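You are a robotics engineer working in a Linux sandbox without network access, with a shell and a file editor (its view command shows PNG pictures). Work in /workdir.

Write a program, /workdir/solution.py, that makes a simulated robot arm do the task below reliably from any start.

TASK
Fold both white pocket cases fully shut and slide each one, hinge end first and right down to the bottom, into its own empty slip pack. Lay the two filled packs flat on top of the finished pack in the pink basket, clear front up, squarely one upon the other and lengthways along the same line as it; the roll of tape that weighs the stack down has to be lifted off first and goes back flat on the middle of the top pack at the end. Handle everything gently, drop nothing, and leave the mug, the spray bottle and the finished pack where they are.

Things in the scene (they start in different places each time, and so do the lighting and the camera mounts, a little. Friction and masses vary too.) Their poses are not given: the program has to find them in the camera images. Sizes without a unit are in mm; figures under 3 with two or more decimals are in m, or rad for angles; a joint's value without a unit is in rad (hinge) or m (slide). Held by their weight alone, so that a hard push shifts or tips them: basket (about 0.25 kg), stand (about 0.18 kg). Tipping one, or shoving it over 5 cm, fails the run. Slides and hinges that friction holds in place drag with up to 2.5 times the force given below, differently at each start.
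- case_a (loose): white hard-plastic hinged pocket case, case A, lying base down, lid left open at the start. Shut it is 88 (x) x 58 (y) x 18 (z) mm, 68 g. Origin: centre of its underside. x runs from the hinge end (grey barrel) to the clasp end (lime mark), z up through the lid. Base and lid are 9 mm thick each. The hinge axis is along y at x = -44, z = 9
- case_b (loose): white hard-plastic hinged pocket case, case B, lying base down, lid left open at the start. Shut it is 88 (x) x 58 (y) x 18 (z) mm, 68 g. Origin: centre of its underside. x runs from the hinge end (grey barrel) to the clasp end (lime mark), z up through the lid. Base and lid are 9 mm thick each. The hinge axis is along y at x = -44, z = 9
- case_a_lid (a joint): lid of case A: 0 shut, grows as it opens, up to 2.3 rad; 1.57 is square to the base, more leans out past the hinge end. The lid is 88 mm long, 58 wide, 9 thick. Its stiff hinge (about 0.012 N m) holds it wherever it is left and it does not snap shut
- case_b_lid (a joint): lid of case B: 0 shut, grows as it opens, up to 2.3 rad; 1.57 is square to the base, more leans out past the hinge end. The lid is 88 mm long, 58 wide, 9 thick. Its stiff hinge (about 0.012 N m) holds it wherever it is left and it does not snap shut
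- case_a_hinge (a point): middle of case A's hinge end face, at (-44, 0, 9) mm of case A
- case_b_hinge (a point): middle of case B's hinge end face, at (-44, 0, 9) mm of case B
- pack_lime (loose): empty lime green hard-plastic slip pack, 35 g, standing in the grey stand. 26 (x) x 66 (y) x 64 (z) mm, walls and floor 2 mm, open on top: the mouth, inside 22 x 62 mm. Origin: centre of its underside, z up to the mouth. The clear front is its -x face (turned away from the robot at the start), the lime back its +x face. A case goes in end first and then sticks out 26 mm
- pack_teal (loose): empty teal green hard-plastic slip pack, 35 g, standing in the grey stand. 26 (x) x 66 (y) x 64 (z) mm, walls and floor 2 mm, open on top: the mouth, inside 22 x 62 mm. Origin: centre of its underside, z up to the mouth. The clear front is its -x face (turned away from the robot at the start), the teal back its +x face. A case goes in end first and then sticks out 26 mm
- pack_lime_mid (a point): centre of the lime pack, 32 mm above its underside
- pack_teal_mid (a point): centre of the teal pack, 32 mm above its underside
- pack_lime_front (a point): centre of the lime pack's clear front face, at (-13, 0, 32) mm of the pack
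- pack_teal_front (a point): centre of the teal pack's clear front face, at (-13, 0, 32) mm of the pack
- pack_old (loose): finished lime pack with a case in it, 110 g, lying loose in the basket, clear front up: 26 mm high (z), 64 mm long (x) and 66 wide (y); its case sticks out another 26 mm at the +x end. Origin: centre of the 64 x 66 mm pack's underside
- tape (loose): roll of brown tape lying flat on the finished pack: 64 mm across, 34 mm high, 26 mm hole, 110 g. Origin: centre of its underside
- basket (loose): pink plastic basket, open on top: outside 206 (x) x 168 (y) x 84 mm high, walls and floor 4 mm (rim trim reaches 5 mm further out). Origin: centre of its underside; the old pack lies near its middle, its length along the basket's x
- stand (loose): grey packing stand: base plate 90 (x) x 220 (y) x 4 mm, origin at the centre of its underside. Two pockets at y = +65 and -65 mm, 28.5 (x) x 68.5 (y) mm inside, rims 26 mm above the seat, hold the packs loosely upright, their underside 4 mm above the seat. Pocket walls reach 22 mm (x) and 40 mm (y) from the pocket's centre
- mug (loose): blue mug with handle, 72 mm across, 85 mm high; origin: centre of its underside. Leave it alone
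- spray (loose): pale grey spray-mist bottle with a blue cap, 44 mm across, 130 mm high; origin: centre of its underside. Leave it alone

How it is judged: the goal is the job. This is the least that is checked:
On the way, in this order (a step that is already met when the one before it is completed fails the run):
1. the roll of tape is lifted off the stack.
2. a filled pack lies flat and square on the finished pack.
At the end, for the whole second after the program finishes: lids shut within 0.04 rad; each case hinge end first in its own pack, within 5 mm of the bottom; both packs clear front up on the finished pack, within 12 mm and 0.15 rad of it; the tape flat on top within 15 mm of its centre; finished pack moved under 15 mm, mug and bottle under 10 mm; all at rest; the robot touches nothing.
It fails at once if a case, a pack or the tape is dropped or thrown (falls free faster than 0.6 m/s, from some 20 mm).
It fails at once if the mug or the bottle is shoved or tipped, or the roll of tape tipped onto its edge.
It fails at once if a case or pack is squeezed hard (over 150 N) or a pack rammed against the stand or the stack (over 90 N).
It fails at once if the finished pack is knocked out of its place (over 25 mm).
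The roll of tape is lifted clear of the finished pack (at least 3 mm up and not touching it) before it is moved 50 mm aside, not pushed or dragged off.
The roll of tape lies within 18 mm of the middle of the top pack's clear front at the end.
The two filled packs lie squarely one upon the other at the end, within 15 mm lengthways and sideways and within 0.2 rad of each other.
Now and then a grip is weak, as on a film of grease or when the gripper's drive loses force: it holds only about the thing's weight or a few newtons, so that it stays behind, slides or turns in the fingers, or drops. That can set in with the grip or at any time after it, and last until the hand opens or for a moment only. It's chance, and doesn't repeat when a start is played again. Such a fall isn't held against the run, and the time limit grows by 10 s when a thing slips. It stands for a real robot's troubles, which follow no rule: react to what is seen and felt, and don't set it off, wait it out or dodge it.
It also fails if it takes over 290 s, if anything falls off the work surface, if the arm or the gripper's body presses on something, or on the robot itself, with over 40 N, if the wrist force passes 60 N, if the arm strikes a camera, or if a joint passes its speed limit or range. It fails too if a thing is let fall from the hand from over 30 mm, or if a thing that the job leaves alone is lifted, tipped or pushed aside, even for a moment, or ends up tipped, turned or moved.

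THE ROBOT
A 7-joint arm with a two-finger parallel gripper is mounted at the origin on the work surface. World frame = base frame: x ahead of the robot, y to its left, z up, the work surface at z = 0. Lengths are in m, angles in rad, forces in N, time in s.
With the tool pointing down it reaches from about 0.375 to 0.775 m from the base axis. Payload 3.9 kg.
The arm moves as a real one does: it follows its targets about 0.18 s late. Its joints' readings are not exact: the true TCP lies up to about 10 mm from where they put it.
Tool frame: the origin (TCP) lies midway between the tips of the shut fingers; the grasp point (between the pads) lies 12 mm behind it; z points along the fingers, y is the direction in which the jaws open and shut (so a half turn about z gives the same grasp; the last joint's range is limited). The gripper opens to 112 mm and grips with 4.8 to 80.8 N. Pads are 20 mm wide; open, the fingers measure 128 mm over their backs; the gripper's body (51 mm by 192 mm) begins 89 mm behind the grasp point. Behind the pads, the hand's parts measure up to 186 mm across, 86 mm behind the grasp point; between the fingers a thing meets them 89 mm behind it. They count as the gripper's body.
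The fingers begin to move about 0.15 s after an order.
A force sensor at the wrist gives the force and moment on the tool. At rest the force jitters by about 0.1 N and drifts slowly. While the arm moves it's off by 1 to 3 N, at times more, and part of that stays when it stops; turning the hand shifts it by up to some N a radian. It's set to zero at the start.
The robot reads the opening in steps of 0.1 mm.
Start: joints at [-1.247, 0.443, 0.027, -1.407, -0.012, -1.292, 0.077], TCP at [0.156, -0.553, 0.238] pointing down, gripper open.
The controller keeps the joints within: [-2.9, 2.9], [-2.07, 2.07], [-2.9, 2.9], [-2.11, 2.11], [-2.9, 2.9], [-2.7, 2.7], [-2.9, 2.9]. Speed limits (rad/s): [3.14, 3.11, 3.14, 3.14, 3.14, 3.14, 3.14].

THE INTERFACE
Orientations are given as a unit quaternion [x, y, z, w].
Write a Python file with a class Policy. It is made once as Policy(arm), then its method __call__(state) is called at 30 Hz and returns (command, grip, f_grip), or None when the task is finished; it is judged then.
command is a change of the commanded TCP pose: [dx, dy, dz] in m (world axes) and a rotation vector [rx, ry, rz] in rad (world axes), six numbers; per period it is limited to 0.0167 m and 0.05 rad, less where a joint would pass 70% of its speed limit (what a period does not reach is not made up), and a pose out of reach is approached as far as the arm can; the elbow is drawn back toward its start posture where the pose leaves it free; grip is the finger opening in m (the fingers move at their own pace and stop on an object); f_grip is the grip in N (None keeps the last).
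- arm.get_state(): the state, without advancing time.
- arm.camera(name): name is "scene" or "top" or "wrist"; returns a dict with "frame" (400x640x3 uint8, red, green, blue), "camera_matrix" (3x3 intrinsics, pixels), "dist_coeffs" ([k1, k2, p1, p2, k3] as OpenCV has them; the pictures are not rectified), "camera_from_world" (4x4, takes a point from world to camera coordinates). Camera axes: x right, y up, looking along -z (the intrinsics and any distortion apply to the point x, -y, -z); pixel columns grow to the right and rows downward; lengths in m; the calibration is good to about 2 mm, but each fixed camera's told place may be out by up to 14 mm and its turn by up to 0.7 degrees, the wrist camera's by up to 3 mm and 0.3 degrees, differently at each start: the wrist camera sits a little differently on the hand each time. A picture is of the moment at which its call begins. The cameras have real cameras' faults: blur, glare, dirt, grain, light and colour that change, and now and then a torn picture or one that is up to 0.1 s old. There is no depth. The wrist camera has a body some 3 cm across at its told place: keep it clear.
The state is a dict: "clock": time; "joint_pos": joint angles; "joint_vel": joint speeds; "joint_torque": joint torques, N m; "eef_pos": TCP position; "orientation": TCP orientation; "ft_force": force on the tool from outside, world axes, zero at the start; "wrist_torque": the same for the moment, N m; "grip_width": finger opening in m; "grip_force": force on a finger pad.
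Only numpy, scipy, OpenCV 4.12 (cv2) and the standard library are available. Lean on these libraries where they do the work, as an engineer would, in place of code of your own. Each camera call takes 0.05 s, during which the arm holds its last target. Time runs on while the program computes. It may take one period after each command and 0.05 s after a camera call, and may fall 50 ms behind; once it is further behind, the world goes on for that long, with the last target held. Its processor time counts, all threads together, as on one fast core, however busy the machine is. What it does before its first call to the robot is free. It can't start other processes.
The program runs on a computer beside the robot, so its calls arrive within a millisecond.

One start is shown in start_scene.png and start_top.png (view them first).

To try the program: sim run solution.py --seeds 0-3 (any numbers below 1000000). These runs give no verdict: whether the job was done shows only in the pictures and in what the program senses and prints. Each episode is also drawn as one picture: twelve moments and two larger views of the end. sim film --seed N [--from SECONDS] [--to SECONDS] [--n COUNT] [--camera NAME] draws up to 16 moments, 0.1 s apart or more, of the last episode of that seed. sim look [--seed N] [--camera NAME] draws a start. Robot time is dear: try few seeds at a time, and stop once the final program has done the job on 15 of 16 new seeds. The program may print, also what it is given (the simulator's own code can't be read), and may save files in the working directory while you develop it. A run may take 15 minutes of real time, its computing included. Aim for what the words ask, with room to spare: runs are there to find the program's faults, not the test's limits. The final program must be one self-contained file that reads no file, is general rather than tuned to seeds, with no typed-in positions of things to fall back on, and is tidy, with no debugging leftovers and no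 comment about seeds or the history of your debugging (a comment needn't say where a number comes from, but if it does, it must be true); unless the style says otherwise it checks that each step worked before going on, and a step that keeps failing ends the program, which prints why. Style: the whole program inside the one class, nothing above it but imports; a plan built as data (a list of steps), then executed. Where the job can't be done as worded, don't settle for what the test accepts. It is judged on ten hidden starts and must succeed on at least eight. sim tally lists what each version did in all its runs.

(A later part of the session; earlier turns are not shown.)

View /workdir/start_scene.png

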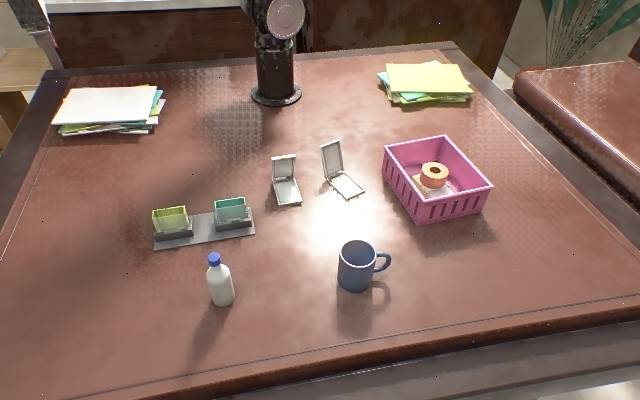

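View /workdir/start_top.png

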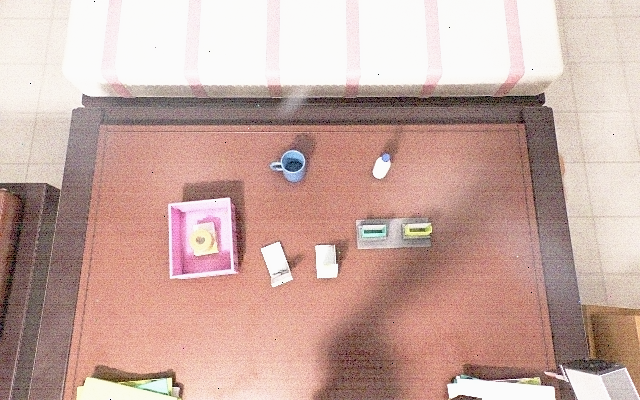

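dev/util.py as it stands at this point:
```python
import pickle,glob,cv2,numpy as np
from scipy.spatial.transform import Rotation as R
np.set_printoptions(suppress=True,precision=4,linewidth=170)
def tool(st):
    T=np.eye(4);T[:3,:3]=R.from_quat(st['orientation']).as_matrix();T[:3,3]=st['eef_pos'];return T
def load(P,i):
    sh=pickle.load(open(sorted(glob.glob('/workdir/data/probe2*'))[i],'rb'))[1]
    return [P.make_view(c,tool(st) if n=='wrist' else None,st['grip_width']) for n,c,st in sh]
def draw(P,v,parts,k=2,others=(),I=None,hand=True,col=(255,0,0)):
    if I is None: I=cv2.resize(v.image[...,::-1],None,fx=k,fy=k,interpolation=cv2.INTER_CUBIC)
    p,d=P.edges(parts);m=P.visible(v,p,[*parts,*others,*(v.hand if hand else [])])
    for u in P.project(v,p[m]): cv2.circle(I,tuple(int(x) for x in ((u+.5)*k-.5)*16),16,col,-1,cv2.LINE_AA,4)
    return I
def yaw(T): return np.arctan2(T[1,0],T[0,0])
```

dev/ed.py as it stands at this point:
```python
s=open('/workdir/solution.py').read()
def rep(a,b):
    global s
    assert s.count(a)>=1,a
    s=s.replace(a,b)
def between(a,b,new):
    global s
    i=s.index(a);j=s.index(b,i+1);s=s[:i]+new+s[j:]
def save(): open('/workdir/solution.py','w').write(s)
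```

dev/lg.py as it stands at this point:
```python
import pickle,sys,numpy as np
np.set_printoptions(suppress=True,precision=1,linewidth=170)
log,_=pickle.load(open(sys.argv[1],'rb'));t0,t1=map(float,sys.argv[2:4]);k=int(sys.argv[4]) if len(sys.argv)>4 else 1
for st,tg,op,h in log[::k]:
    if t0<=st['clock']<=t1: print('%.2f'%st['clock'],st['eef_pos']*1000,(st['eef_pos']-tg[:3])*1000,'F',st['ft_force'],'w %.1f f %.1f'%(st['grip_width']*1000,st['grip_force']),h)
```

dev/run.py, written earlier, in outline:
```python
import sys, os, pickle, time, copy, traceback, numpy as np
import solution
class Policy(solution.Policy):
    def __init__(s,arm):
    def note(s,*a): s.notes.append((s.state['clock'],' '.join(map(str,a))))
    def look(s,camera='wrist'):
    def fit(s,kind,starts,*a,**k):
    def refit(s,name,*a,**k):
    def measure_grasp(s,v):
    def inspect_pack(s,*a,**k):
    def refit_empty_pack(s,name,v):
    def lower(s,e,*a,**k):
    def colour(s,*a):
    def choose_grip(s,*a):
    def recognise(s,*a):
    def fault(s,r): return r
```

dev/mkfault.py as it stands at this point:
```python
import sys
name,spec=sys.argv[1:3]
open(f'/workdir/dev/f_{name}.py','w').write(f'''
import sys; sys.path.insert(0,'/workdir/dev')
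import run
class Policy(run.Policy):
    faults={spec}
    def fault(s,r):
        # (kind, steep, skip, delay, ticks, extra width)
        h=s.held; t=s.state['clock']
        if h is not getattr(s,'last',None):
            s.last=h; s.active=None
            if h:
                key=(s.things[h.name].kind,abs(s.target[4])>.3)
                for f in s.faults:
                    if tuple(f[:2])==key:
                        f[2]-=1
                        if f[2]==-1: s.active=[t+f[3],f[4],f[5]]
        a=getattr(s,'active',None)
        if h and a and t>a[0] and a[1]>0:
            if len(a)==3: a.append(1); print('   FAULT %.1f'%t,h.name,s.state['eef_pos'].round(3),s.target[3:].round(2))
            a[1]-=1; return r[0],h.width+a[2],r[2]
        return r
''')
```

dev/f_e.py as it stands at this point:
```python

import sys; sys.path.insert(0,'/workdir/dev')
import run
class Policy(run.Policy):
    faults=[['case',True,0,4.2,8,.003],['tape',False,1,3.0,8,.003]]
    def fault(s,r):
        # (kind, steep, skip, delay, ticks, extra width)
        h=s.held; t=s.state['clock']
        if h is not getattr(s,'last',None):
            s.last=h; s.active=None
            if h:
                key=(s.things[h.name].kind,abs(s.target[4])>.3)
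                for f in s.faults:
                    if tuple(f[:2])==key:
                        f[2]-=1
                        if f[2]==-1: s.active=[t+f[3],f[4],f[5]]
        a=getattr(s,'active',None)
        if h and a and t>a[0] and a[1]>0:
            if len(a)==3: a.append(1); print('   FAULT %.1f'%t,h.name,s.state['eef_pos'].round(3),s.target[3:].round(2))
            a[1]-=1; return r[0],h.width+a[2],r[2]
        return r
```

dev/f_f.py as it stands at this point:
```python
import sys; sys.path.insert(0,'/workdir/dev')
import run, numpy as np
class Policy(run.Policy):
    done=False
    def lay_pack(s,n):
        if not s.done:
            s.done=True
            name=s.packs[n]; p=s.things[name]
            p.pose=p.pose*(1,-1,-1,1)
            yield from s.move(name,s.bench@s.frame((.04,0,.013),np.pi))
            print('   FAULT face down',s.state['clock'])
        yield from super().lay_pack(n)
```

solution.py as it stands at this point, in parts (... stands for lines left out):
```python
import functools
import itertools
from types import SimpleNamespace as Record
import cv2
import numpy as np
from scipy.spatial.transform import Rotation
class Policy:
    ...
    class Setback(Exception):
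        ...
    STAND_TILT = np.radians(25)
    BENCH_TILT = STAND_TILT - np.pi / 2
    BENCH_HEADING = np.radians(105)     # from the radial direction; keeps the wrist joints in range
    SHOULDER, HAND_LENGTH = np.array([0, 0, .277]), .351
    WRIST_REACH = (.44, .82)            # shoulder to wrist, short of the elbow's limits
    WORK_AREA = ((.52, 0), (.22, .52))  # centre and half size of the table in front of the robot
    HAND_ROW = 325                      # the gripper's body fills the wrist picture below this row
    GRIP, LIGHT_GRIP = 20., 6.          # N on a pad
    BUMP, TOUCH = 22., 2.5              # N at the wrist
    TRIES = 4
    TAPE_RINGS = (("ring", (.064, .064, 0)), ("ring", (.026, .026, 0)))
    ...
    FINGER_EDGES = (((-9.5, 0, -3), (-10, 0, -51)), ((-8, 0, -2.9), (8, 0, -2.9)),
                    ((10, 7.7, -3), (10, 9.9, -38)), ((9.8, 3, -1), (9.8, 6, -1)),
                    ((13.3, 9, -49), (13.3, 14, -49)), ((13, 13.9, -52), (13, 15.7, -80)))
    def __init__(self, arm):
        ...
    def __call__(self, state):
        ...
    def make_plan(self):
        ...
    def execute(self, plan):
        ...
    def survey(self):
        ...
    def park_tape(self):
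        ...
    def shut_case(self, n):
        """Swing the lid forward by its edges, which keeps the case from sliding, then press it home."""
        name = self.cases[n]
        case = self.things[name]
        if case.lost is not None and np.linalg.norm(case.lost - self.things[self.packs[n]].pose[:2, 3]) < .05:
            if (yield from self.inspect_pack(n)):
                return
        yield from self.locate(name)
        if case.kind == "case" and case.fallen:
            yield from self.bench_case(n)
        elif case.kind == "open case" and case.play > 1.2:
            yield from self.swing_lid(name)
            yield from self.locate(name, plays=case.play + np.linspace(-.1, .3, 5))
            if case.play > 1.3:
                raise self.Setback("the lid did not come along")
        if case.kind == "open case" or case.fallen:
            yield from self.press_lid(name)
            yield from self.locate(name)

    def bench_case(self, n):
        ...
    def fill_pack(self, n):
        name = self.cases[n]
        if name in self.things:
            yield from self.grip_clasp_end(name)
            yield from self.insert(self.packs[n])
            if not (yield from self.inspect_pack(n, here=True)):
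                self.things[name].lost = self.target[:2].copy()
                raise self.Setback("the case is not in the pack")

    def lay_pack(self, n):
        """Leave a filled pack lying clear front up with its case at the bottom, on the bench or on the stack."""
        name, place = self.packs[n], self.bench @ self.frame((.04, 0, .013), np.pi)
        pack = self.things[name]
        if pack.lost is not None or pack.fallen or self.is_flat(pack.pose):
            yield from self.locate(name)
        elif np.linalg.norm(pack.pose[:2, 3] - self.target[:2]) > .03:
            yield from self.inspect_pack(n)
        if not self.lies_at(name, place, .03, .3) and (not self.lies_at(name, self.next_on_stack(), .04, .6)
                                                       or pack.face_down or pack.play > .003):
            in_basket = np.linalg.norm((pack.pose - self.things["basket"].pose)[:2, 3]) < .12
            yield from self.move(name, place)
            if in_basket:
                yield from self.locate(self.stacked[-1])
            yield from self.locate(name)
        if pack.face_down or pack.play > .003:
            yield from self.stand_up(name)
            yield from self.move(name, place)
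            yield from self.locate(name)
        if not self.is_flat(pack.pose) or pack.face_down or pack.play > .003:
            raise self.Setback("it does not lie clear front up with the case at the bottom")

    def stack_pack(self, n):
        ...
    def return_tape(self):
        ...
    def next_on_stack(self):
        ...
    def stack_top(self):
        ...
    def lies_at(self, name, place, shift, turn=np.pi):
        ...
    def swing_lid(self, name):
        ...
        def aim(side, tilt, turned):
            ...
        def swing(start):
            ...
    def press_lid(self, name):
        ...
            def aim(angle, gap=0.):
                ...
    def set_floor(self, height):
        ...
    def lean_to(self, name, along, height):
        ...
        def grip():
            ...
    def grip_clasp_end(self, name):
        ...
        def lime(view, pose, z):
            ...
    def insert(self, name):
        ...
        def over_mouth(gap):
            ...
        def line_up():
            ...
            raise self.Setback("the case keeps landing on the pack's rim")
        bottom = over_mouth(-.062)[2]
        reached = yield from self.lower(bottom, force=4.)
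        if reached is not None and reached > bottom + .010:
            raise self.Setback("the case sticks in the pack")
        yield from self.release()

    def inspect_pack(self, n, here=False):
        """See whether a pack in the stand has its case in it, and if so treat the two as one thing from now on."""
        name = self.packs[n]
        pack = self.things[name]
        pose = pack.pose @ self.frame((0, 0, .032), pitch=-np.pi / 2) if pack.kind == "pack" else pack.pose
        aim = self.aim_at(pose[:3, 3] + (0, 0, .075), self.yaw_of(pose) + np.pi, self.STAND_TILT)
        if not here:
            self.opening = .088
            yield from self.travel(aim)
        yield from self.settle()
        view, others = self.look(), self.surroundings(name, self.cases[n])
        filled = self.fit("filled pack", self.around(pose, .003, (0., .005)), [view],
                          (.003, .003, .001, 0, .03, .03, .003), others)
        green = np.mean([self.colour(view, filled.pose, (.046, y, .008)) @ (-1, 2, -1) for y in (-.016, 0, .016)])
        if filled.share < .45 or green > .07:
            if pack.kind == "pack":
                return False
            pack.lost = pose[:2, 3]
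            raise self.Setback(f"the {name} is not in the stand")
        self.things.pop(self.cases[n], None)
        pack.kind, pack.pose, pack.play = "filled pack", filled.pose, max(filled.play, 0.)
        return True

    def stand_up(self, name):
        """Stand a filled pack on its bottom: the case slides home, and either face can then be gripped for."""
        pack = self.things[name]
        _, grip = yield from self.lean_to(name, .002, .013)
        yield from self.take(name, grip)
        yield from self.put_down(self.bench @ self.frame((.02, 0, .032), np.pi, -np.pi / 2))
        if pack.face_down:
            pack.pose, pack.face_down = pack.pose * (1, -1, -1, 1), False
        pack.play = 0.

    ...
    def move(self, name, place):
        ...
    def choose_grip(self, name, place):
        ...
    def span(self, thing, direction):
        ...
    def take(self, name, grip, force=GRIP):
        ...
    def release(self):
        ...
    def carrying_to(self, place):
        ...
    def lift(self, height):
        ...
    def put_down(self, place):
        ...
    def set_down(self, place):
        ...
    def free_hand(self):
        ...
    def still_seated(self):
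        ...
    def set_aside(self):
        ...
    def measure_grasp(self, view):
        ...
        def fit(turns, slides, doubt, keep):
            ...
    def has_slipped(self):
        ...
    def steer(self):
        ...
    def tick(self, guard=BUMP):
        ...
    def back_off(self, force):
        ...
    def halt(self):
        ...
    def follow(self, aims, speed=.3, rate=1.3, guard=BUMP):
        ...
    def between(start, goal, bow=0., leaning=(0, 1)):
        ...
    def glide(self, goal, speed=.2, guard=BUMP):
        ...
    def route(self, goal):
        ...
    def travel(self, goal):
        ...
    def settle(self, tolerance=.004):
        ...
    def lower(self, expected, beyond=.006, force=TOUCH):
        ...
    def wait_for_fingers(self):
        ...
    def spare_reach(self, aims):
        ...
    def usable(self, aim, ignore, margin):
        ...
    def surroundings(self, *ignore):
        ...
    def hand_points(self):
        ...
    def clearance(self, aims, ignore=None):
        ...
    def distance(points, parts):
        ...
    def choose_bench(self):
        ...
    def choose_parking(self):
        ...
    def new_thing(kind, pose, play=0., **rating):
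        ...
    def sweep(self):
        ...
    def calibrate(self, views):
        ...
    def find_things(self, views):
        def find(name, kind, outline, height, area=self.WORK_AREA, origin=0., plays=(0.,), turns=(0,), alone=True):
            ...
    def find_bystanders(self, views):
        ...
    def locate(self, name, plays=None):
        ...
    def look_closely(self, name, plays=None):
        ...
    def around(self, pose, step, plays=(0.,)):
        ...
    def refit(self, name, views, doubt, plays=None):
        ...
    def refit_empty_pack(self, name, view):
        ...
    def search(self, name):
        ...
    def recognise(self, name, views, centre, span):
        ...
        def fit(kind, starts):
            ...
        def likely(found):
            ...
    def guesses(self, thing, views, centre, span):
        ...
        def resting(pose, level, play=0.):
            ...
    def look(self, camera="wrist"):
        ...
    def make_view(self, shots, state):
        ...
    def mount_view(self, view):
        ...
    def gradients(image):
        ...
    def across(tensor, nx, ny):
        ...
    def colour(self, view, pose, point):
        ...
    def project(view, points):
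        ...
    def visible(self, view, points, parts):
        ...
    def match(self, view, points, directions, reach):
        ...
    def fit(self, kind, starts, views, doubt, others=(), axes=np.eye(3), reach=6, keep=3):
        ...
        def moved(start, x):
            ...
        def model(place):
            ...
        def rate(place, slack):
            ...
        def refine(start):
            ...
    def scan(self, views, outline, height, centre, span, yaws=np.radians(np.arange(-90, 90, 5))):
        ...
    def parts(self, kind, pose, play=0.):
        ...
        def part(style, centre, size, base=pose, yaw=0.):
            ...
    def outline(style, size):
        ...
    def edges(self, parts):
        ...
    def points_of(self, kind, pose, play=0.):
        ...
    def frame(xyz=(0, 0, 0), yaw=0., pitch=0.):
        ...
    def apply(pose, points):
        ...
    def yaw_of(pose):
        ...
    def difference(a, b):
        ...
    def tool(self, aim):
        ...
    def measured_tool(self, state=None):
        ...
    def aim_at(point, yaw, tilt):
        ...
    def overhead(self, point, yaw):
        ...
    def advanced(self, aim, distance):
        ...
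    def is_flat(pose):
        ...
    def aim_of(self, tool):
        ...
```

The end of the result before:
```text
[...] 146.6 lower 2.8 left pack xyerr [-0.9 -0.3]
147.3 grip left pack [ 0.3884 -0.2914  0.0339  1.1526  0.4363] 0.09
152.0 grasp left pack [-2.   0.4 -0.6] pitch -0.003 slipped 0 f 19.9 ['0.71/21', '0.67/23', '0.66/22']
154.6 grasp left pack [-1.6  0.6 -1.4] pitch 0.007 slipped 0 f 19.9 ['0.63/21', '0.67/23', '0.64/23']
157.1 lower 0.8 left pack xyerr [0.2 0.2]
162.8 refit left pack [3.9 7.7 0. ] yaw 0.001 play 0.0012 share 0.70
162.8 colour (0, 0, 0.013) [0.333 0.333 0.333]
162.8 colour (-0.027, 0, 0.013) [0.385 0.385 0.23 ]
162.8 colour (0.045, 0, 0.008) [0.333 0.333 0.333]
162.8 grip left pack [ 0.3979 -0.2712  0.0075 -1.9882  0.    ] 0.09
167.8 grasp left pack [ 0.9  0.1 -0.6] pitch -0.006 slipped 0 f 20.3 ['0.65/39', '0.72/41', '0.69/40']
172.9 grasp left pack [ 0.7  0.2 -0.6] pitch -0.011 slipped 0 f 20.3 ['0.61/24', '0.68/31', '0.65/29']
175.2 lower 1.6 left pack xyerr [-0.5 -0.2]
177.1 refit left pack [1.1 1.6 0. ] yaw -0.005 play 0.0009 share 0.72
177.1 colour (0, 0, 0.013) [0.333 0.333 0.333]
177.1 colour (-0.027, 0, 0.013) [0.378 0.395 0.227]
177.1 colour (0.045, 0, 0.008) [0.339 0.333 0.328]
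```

```bash
cd /workdir && cat > dev/t7.py <<'EOF'
import sys,time,copy,glob; sys.path.insert(0,'dev'); sys.path.insert(0,'.')
from solution import *; from util import *; import pickle
np.set_printoptions(suppress=True,precision=3,linewidth=170)
ims=[]
for f in sorted(glob.glob('data/run_223[69]*.pkl')):
  log,views=pickle.load(open(f,'rb'))
  P=Policy(Record(get_state=lambda:log[0][0]))
  ts=[float(l.split()[0]) for l in open(f[:-3]+'txt') if ' inspect ' in l]
  for r in views:
    if any(abs(r['t']-t)<.06 for t in ts):
        v=Record(**r['view']); v.tensor=P.gradients(v.image)
        P.things=copy.deepcopy(r['before']);P.floor=r['floor']
        name=min(P.packs,key=lambda n:np.linalg.norm((P.things[n].pose-v.tool)[:2,3]))
        pack=P.things[name]
        pose = pack.pose @ P.frame((0, 0, .032), pitch=-np.pi / 2) if pack.kind == "pack" else pack.pose
        others=P.surroundings(name,'case A','case B')
        filled=P.fit("filled pack", P.around(pose, .003, (0., .005)), [v],(.003, .003, .001, 0, .03, .03, .003), others)
        (shell,case)=P.parts('filled pack',filled.pose,filled.play)
        c=P.fit('case',[(case[1],0.)],[v],(.0005,.0005,.0005,0,0,0,0),others+[shell],reach=2)
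        empty=P.fit('pack',P.around(filled.pose@P.frame((-.032,0,0),pitch=np.pi/2),.002),[v],(.002,.002,.001,0,0,.03,0),others,reach=3)
        print(f[-9:],'%.0f'%r['t'],name,'filled %.2f/%.0f  case %.2f/%.0f  empty %.2f/%.0f'%(filled.share,filled.evidence,c.share,c.evidence,empty.share,empty.evidence))
        I=draw(P,v,[shell,case],2)[100:700,340:940]; ims.append(cv2.resize(I,(300,300)))
while len(ims)%5: ims.append(ims[0]*0)
cv2.imwrite('m1.png',np.vstack([np.hstack(ims[k:k+5]) for k in range(0,len(ims),5)]))
EOF
python dev/t7.py
```

View /workdir/m1.png

```text
Traceback (most recent call last):
  File "/workdir/dev/t7.py", line 19, in <module>
    c=P.fit('case',[(case[1],0.)],[v],(.0005,.0005,.0005,0,0,0,0),others+[shell],reach=2)
  File "/workdir/solution.py", line 1131, in fit
    return max(map(refine, starts), key=lambda found: found.evidence)
  File "/workdir/solution.py", line 1120, in refine
    for view, mask in masks:
                      ^^^^^
UnboundLocalError: cannot access local variable 'masks' where it is not associated with a value
```

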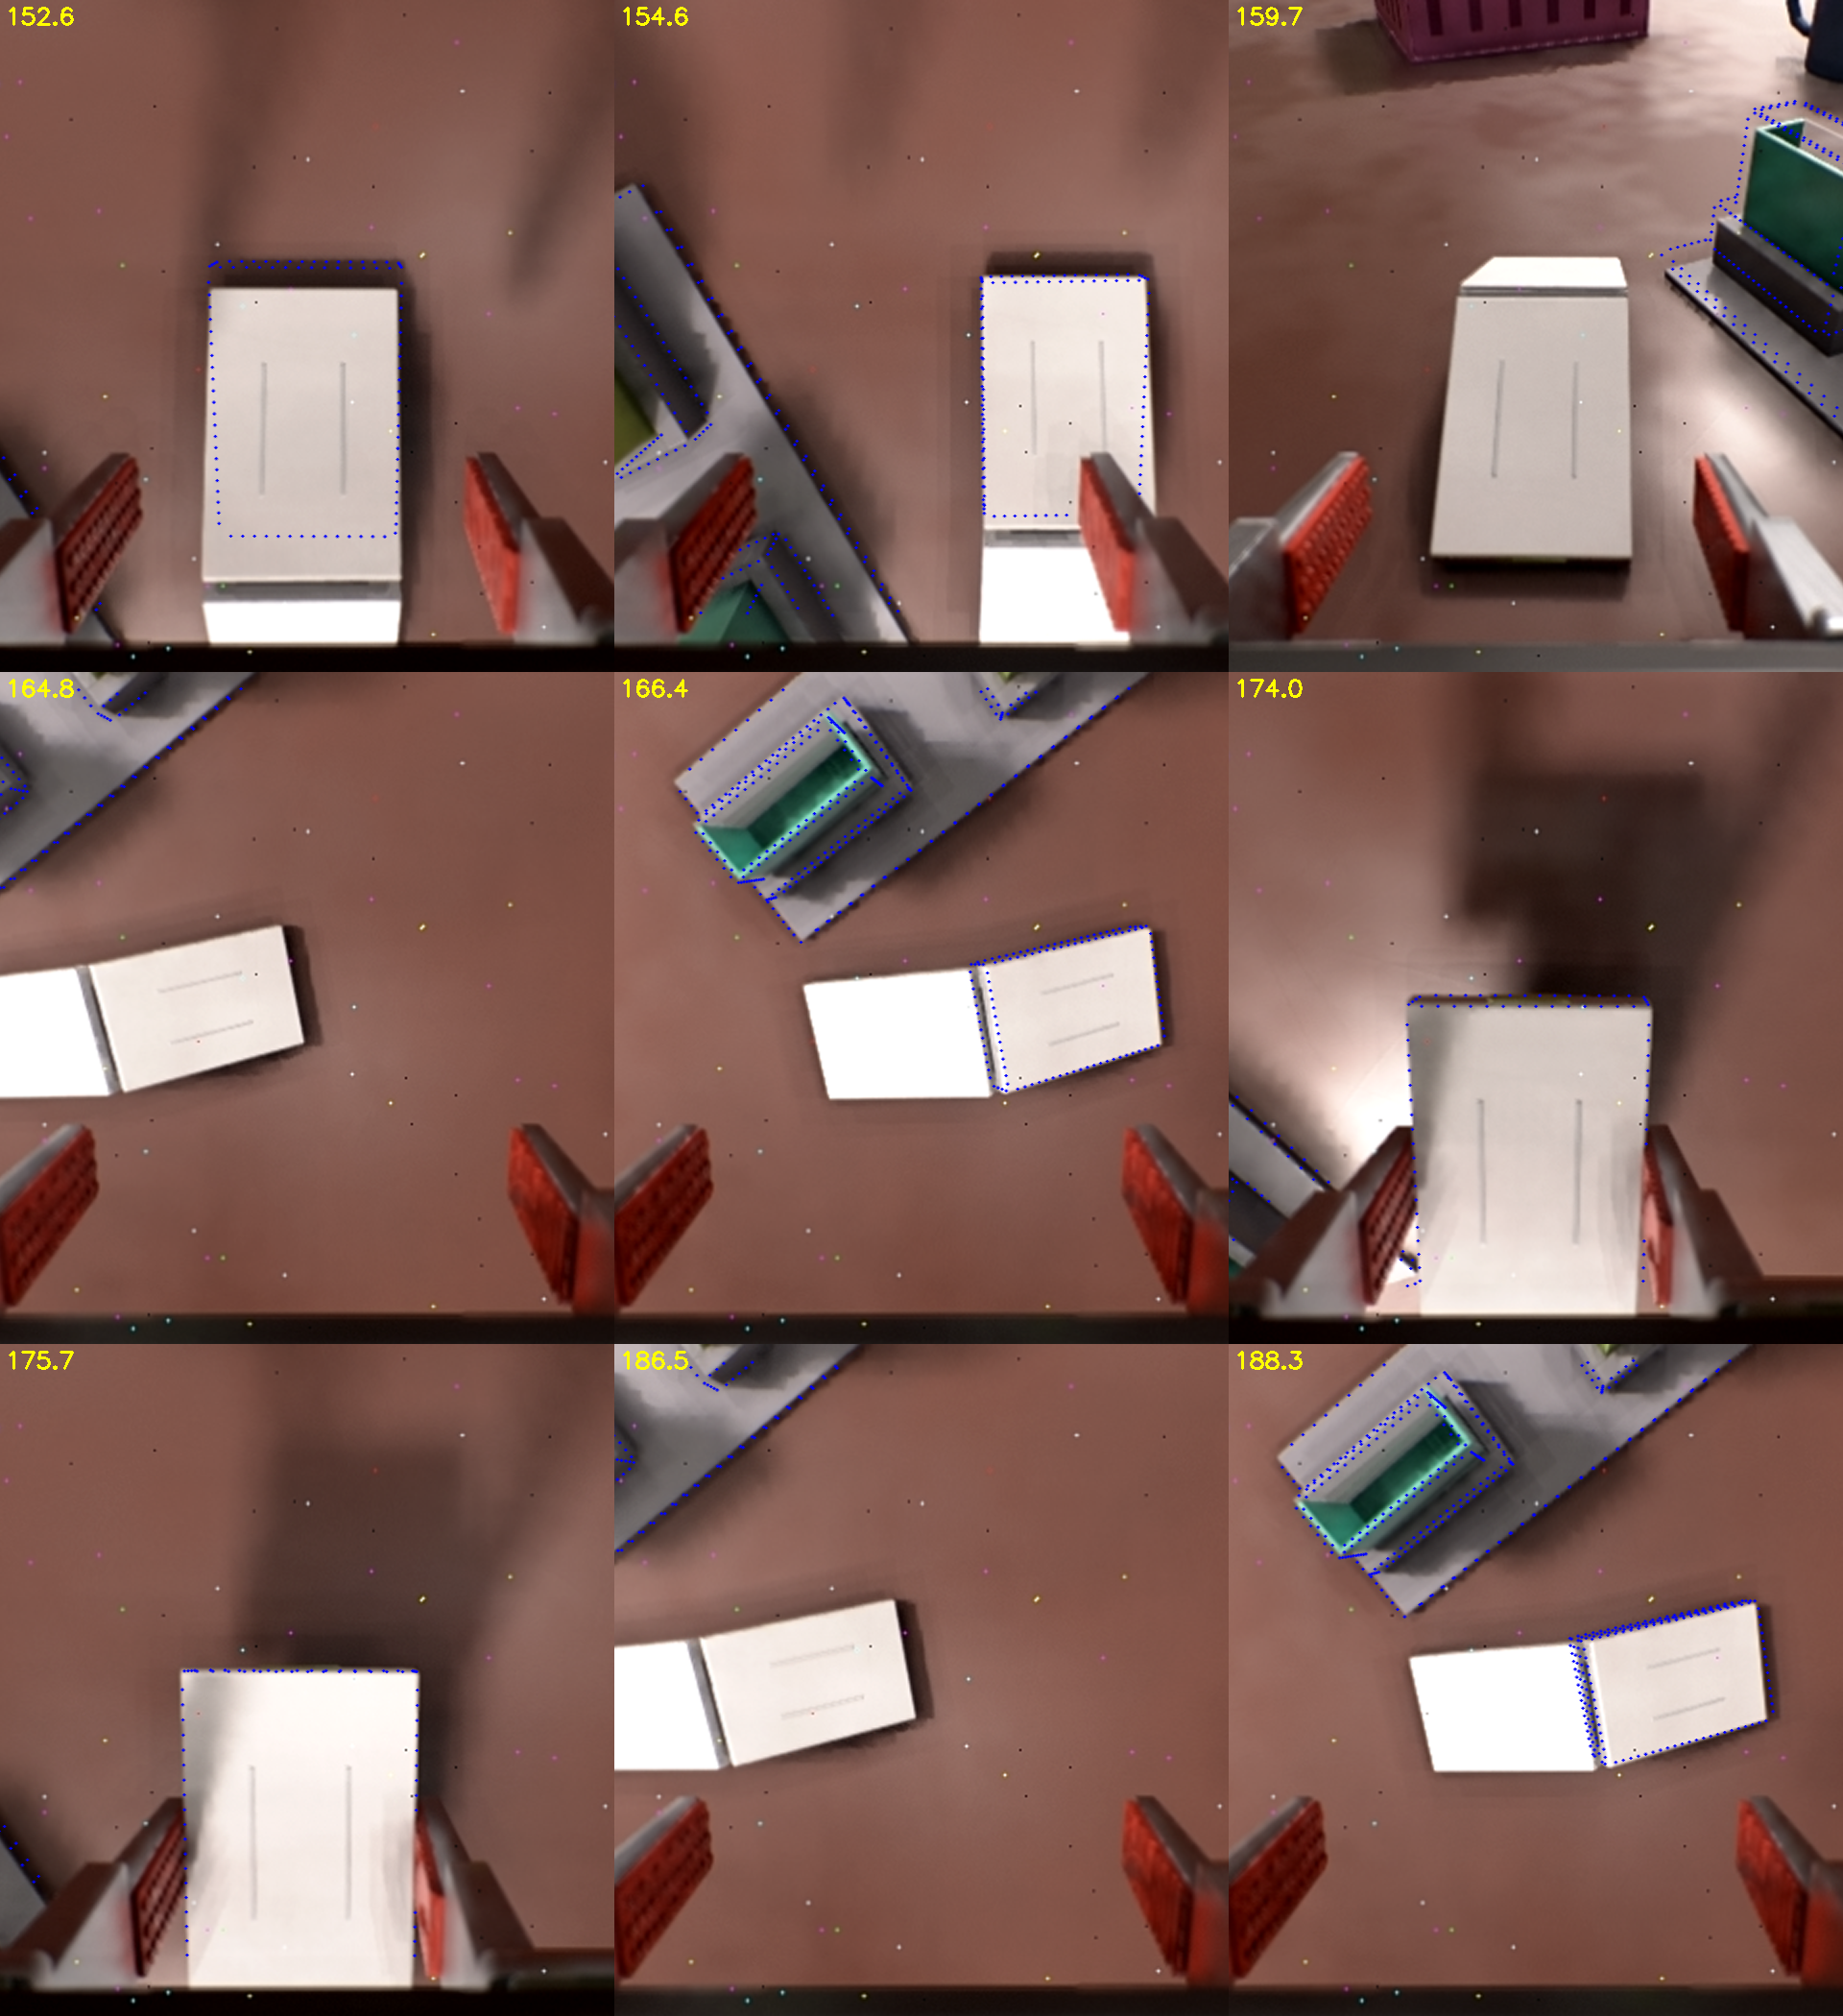

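```bash
cd /workdir && sed -i 's/others+\[shell\],reach=2/others+[shell],reach=3/' dev/t7.py && python dev/t7.py
```

View /workdir/m1.png

```text
44911.pkl 113 right pack filled 0.82/39  case 0.72/20  empty 0.57/17
44911.pkl 161 left pack filled 0.70/27  case 0.55/13  empty 0.56/18
44911.pkl 225 right pack filled 0.79/33  case 0.76/21  empty 0.54/19
44914.pkl 108 right pack filled 0.84/48  case 0.78/26  empty 0.57/21
44914.pkl 183 left pack filled 0.77/42  case 0.81/29  empty 0.55/23
44914.pkl 217 right pack filled 0.82/44  case 0.78/25  empty 0.68/29
44945.pkl 73 right pack filled 0.71/42  case 0.71/23  empty 0.39/15
44945.pkl 153 left pack filled 0.69/41  case 0.69/21  empty 0.42/16
44945.pkl 202 right pack filled 0.65/40  case 0.60/23  empty 0.38/14
51324.pkl 68 right pack filled 0.83/48  case 0.76/26  empty 0.60/31
51324.pkl 117 left pack filled 0.69/41  case 0.57/16  empty 0.58/31
51324.pkl 181 right pack filled 0.79/51  case 0.74/25  empty 0.62/36
51342.pkl 67 right pack filled 0.55/20  case 0.25/2  empty 0.81/36
51465.pkl 93 right pack filled 0.76/45  case 0.64/21  empty 0.55/25
51465.pkl 142 left pack filled 0.73/38  case 0.76/25  empty 0.54/20
```

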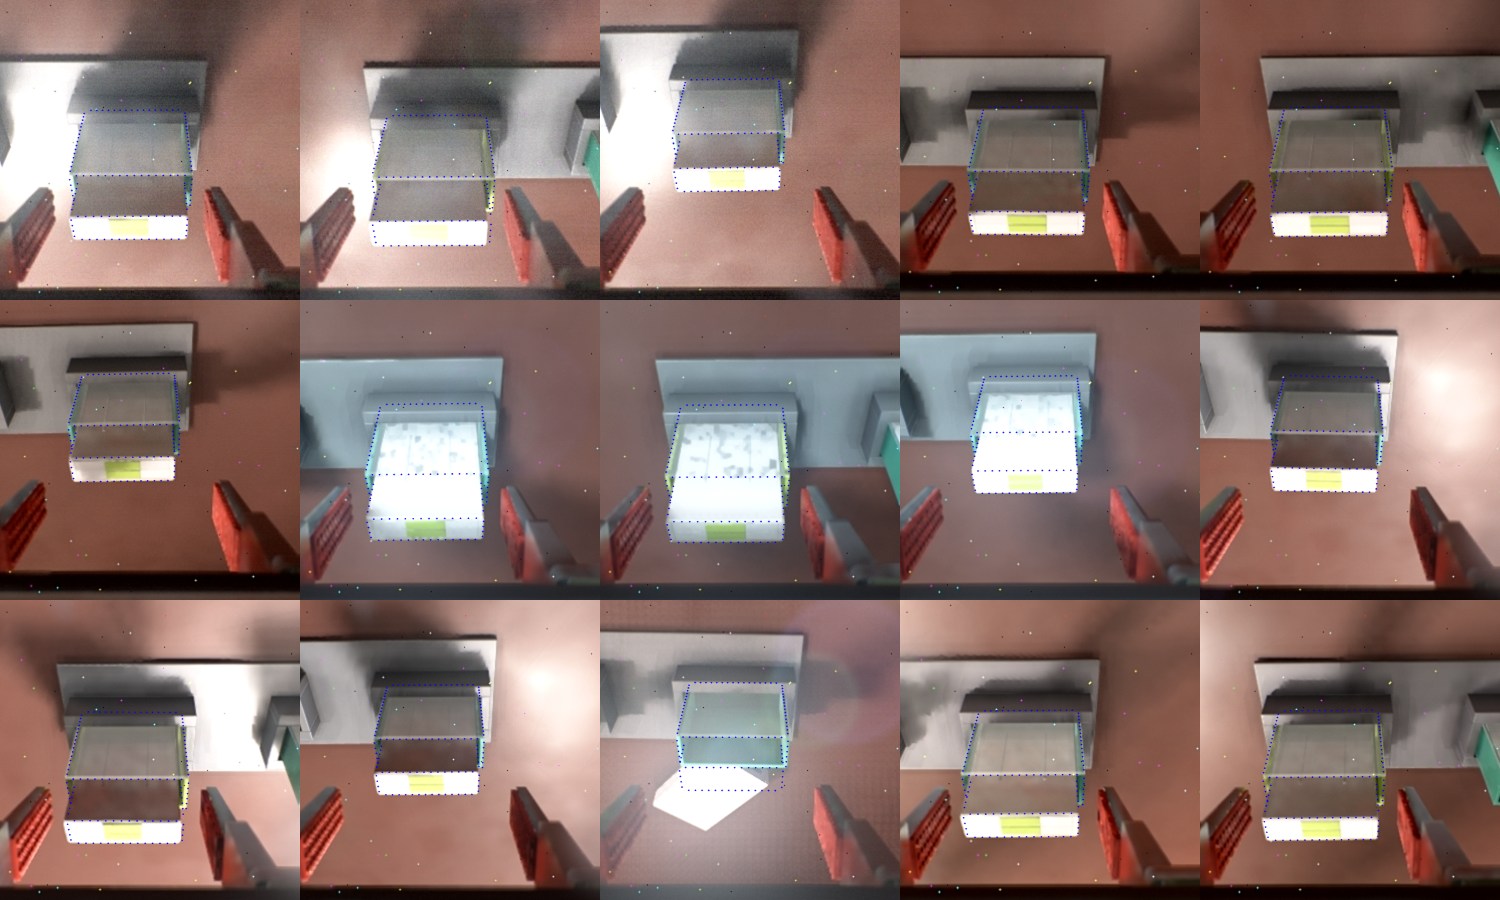

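```bash
cd /workdir && python - <<'EOF'
import sys; sys.path.insert(0,'dev')
from ed import *
between("    def inspect_pack(self","    def stand_up(self",'''    def inspect_pack(self, n):
        """See whether a pack in the stand has its case in it, and if so treat the two as one thing from now on."""
        name = self.packs[n]
        pack = self.things[name]
        to_middle = self.frame((0, 0, .032), pitch=-np.pi / 2)
        pose = pack.pose @ to_middle if pack.kind == "pack" else pack.pose
        aim = self.aim_at(pose[:3, 3] + (0, 0, .07), self.yaw_of(pose) + np.pi, self.STAND_TILT)
        if np.linalg.norm((aim - self.target)[:3]) > .04:
            self.opening = .088
            yield from self.travel(aim)
        yield from self.settle()
        views, others = [self.look()], self.surroundings(name, self.cases[n])
        filled = self.fit("filled pack", self.around(pose, .003, (0., .005)), views,
                          (.003, .003, .001, 0, .03, .03, .003), others)
        empty = self.fit("pack", self.around(pose @ np.linalg.inv(to_middle), .002), views,
                         (.002, .002, .001, 0, 0, .03, 0), others, reach=3)
        if filled.share < .45 or filled.evidence < empty.evidence:
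            if pack.kind == "pack":
                return False
            pack.lost = pose[:2, 3]
            raise self.Setback(f"the {name} is not in the stand")
        self.things.pop(self.cases[n], None)
        pack.kind, pack.pose, pack.play = "filled pack", filled.pose, max(filled.play, 0.)
        return True

''')
rep("self.inspect_pack(n, here=True)","self.inspect_pack(n)")
rep('''        """Stand a filled pack on its bottom: the case slides home, and either face can then be gripped for."""''',
'''        """Stand a filled pack on its bottom: the case slides home, and the pack can be laid down on either face."""''')
save()
EOF
python dev/lg.py data/run_223951324.pkl 116.5 117.5 10; grep -n "grip left pack" data/run_223951324.txt | head -1
cat > dev/f_f.py <<'EOF'
import sys; sys.path.insert(0,'/workdir/dev')
import run, numpy as np
class Policy(run.Policy):
    done=False
    def make_plan(s):
        return [p for p in super().make_plan() if ' 2' not in p[0] and 'back' not in p[0]]
    def lay_pack(s,n):
        if not s.done:
            s.done=True
            yield from super().lay_pack(n)
            name=s.packs[n]; s.things[name].face_down=True
            yield from s.stand_up(name)
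            yield from s.move(name,s.bench@s.frame((.04,0,.013),np.pi))
            print('   FAULT face down',s.state['clock'])
        yield from super().lay_pack(n)
EOF
python dev/mkfault.py g "[['case',True,1,3.6,8,.003],['filled pack',True,0,1.9,8,.003]]"
(sim run dev/f_g.py --seeds 11 > d.log 2>&1 &  sim run dev/f_e.py --seeds 9 > e.log 2>&1 & sim run dev/f_f.py --seeds 10 > f.log 2>&1 & wait); cat d.log e.log f.log
```

```text
116.56 [ 537.9 -205.8   89.5] [ 0.7 -0.1  4.5] F [ 1.7  0.1 -0.3] w 77.8 f 0.0 None
116.89 [ 538.7 -205.9   88.7] [ 1.5 -0.2  3.7] F [ 2.   0.1 -0.1] w 77.8 f 0.0 None
117.22 [ 537.2 -205.4   86.5] [-0.   0.2  1.5] F [ 1.7  0.1 -0.2] w 77.8 f 0.0 None
59:117.4 grip left pack [ 0.5309 -0.2064  0.0408  0.0979  0.4363] 0.09
seed 11: stopped at 290.01 s: out of time (290.01 s, 6.49 s of it while the program computed)
  peaks (forces smoothed over 0.04 s; joint_speed as a share of its limit): {'wrist_N': 41.53, 'joint_speed': 0.68}
  printed:
    /workdir/data/run_224125103.pkl
      9.5 s  done: survey the table
     24.5 s  done: lift the tape off
     27.0 s  done: find the finished pack
     42.5 s  done: shut case 1
     52.4 s  done: put case 1 on the bench
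     75.3 s  done: slide case 1 into its pack
     91.7 s  done: shut case 2
    100.9 s  done: put case 2 on the bench
       FAULT 111.9 case B [ 0.448 -0.266  0.182] [ 0.67 -0.53]
    112.9 s  could not slide case 2 into its pack: case B slipped out of the fingers
       recognise case B ('case', array([ 0.4511, -0.2457,  0.0149]), 'z', array([0., 0., 1.]), 'yaw 0.65 play 0.000 share 0.69 ev 74')
    133.9 s  could not shut case 2: the hand met 35 N
    141.0 s  done: shut case 2
    141.0 s  done: put case 2 on the bench
    146.1 s  could not slide case 2 into its pack: its hinge end is where its clasp end should be
    172.2 s  done: shut case 2
    172.2 s  done: put case 2 on the bench
    196.6 s  done: slide case 2 into its pack
       FAULT 201.3 left pack [ 0.507 -0.195  0.076] [0.36 0.43]
    202.3 s  could not lay pack 2 flat: left pack slipped out of the fingers
       recognise left pack ('filled pack', array([ 0.4697, -0.2003,  0.0419]), 'z', array([0.97, 0.24, 0.  ]), 'yaw -2.90 play -0.002 share 0.62 ev 85')
    228.2 s  done: lay pack 2 flat
    243.8 s  done: stack pack 2
    263.4 s  done: lay pack 1 flat
    276.7 s  done: stack pack 1
seed 11 drawn, picture: /workdir/pics/film_31_11.png
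1 run
seed 9: ran (272.28 s, 5.32 s of it while the program computed)
  peaks (forces smoothed over 0.04 s; joint_speed as a share of its limit): {'wrist_N': 31.47, 'joint_speed': 0.68}
  printed:
    /workdir/data/run_224125120.pkl
      9.5 s  done: survey the table
     24.7 s  done: lift the tape off
     27.3 s  done: find the finished pack
     43.7 s  done: shut case 1
     53.4 s  done: put case 1 on the bench
       FAULT 64.6 case A [ 0.485 -0.336  0.185] [0.4  0.09]
     65.6 s  could not slide case 1 into its pack: case A slipped out of the fingers
       recognise case A ('case', array([ 0.4488, -0.3367,  0.0153]), 'z', array([0., 0., 1.]), 'yaw -0.49 play 0.000 share 0.85 ev 111')
     92.1 s  done: shut case 1
     92.1 s  done: put case 1 on the bench
     97.4 s  could not slide case 1 into its pack: its hinge end is where its clasp end should be
    123.8 s  done: shut case 1
    123.8 s  done: put case 1 on the bench
    148.2 s  done: slide case 1 into its pack
    164.4 s  done: shut case 2
    174.4 s  done: put case 2 on the bench
    196.3 s  done: slide case 2 into its pack
    212.6 s  done: lay pack 2 flat
    226.2 s  done: stack pack 2
    245.7 s  done: lay pack 1 flat
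    258.1 s  done: stack pack 1
       FAULT 266.2 tape [0.554 0.384 0.112] [ 0.12 -0.  ]
    270.7 s  done: put the tape back
seed 9 drawn, picture: /workdir/pics/film_29_9.png
1 run
seed 10: ran (178.41 s, 3.36 s of it while the program computed)
  peaks (forces smoothed over 0.04 s; joint_speed as a share of its limit): {'wrist_N': 13.63, 'joint_speed': 0.69}
  printed:
    /workdir/data/run_224124983.pkl
      9.5 s  done: survey the table
     25.1 s  done: lift the tape off
     27.7 s  done: find the finished pack
     44.1 s  done: shut case 1
     53.5 s  done: put case 1 on the bench
     77.0 s  done: slide case 1 into its pack
       FAULT face down 124.1
    164.3 s  done: lay pack 1 flat
    176.9 s  done: stack pack 1
seed 10 drawn, picture: /workdir/pics/film_30_10.png
1 run
```

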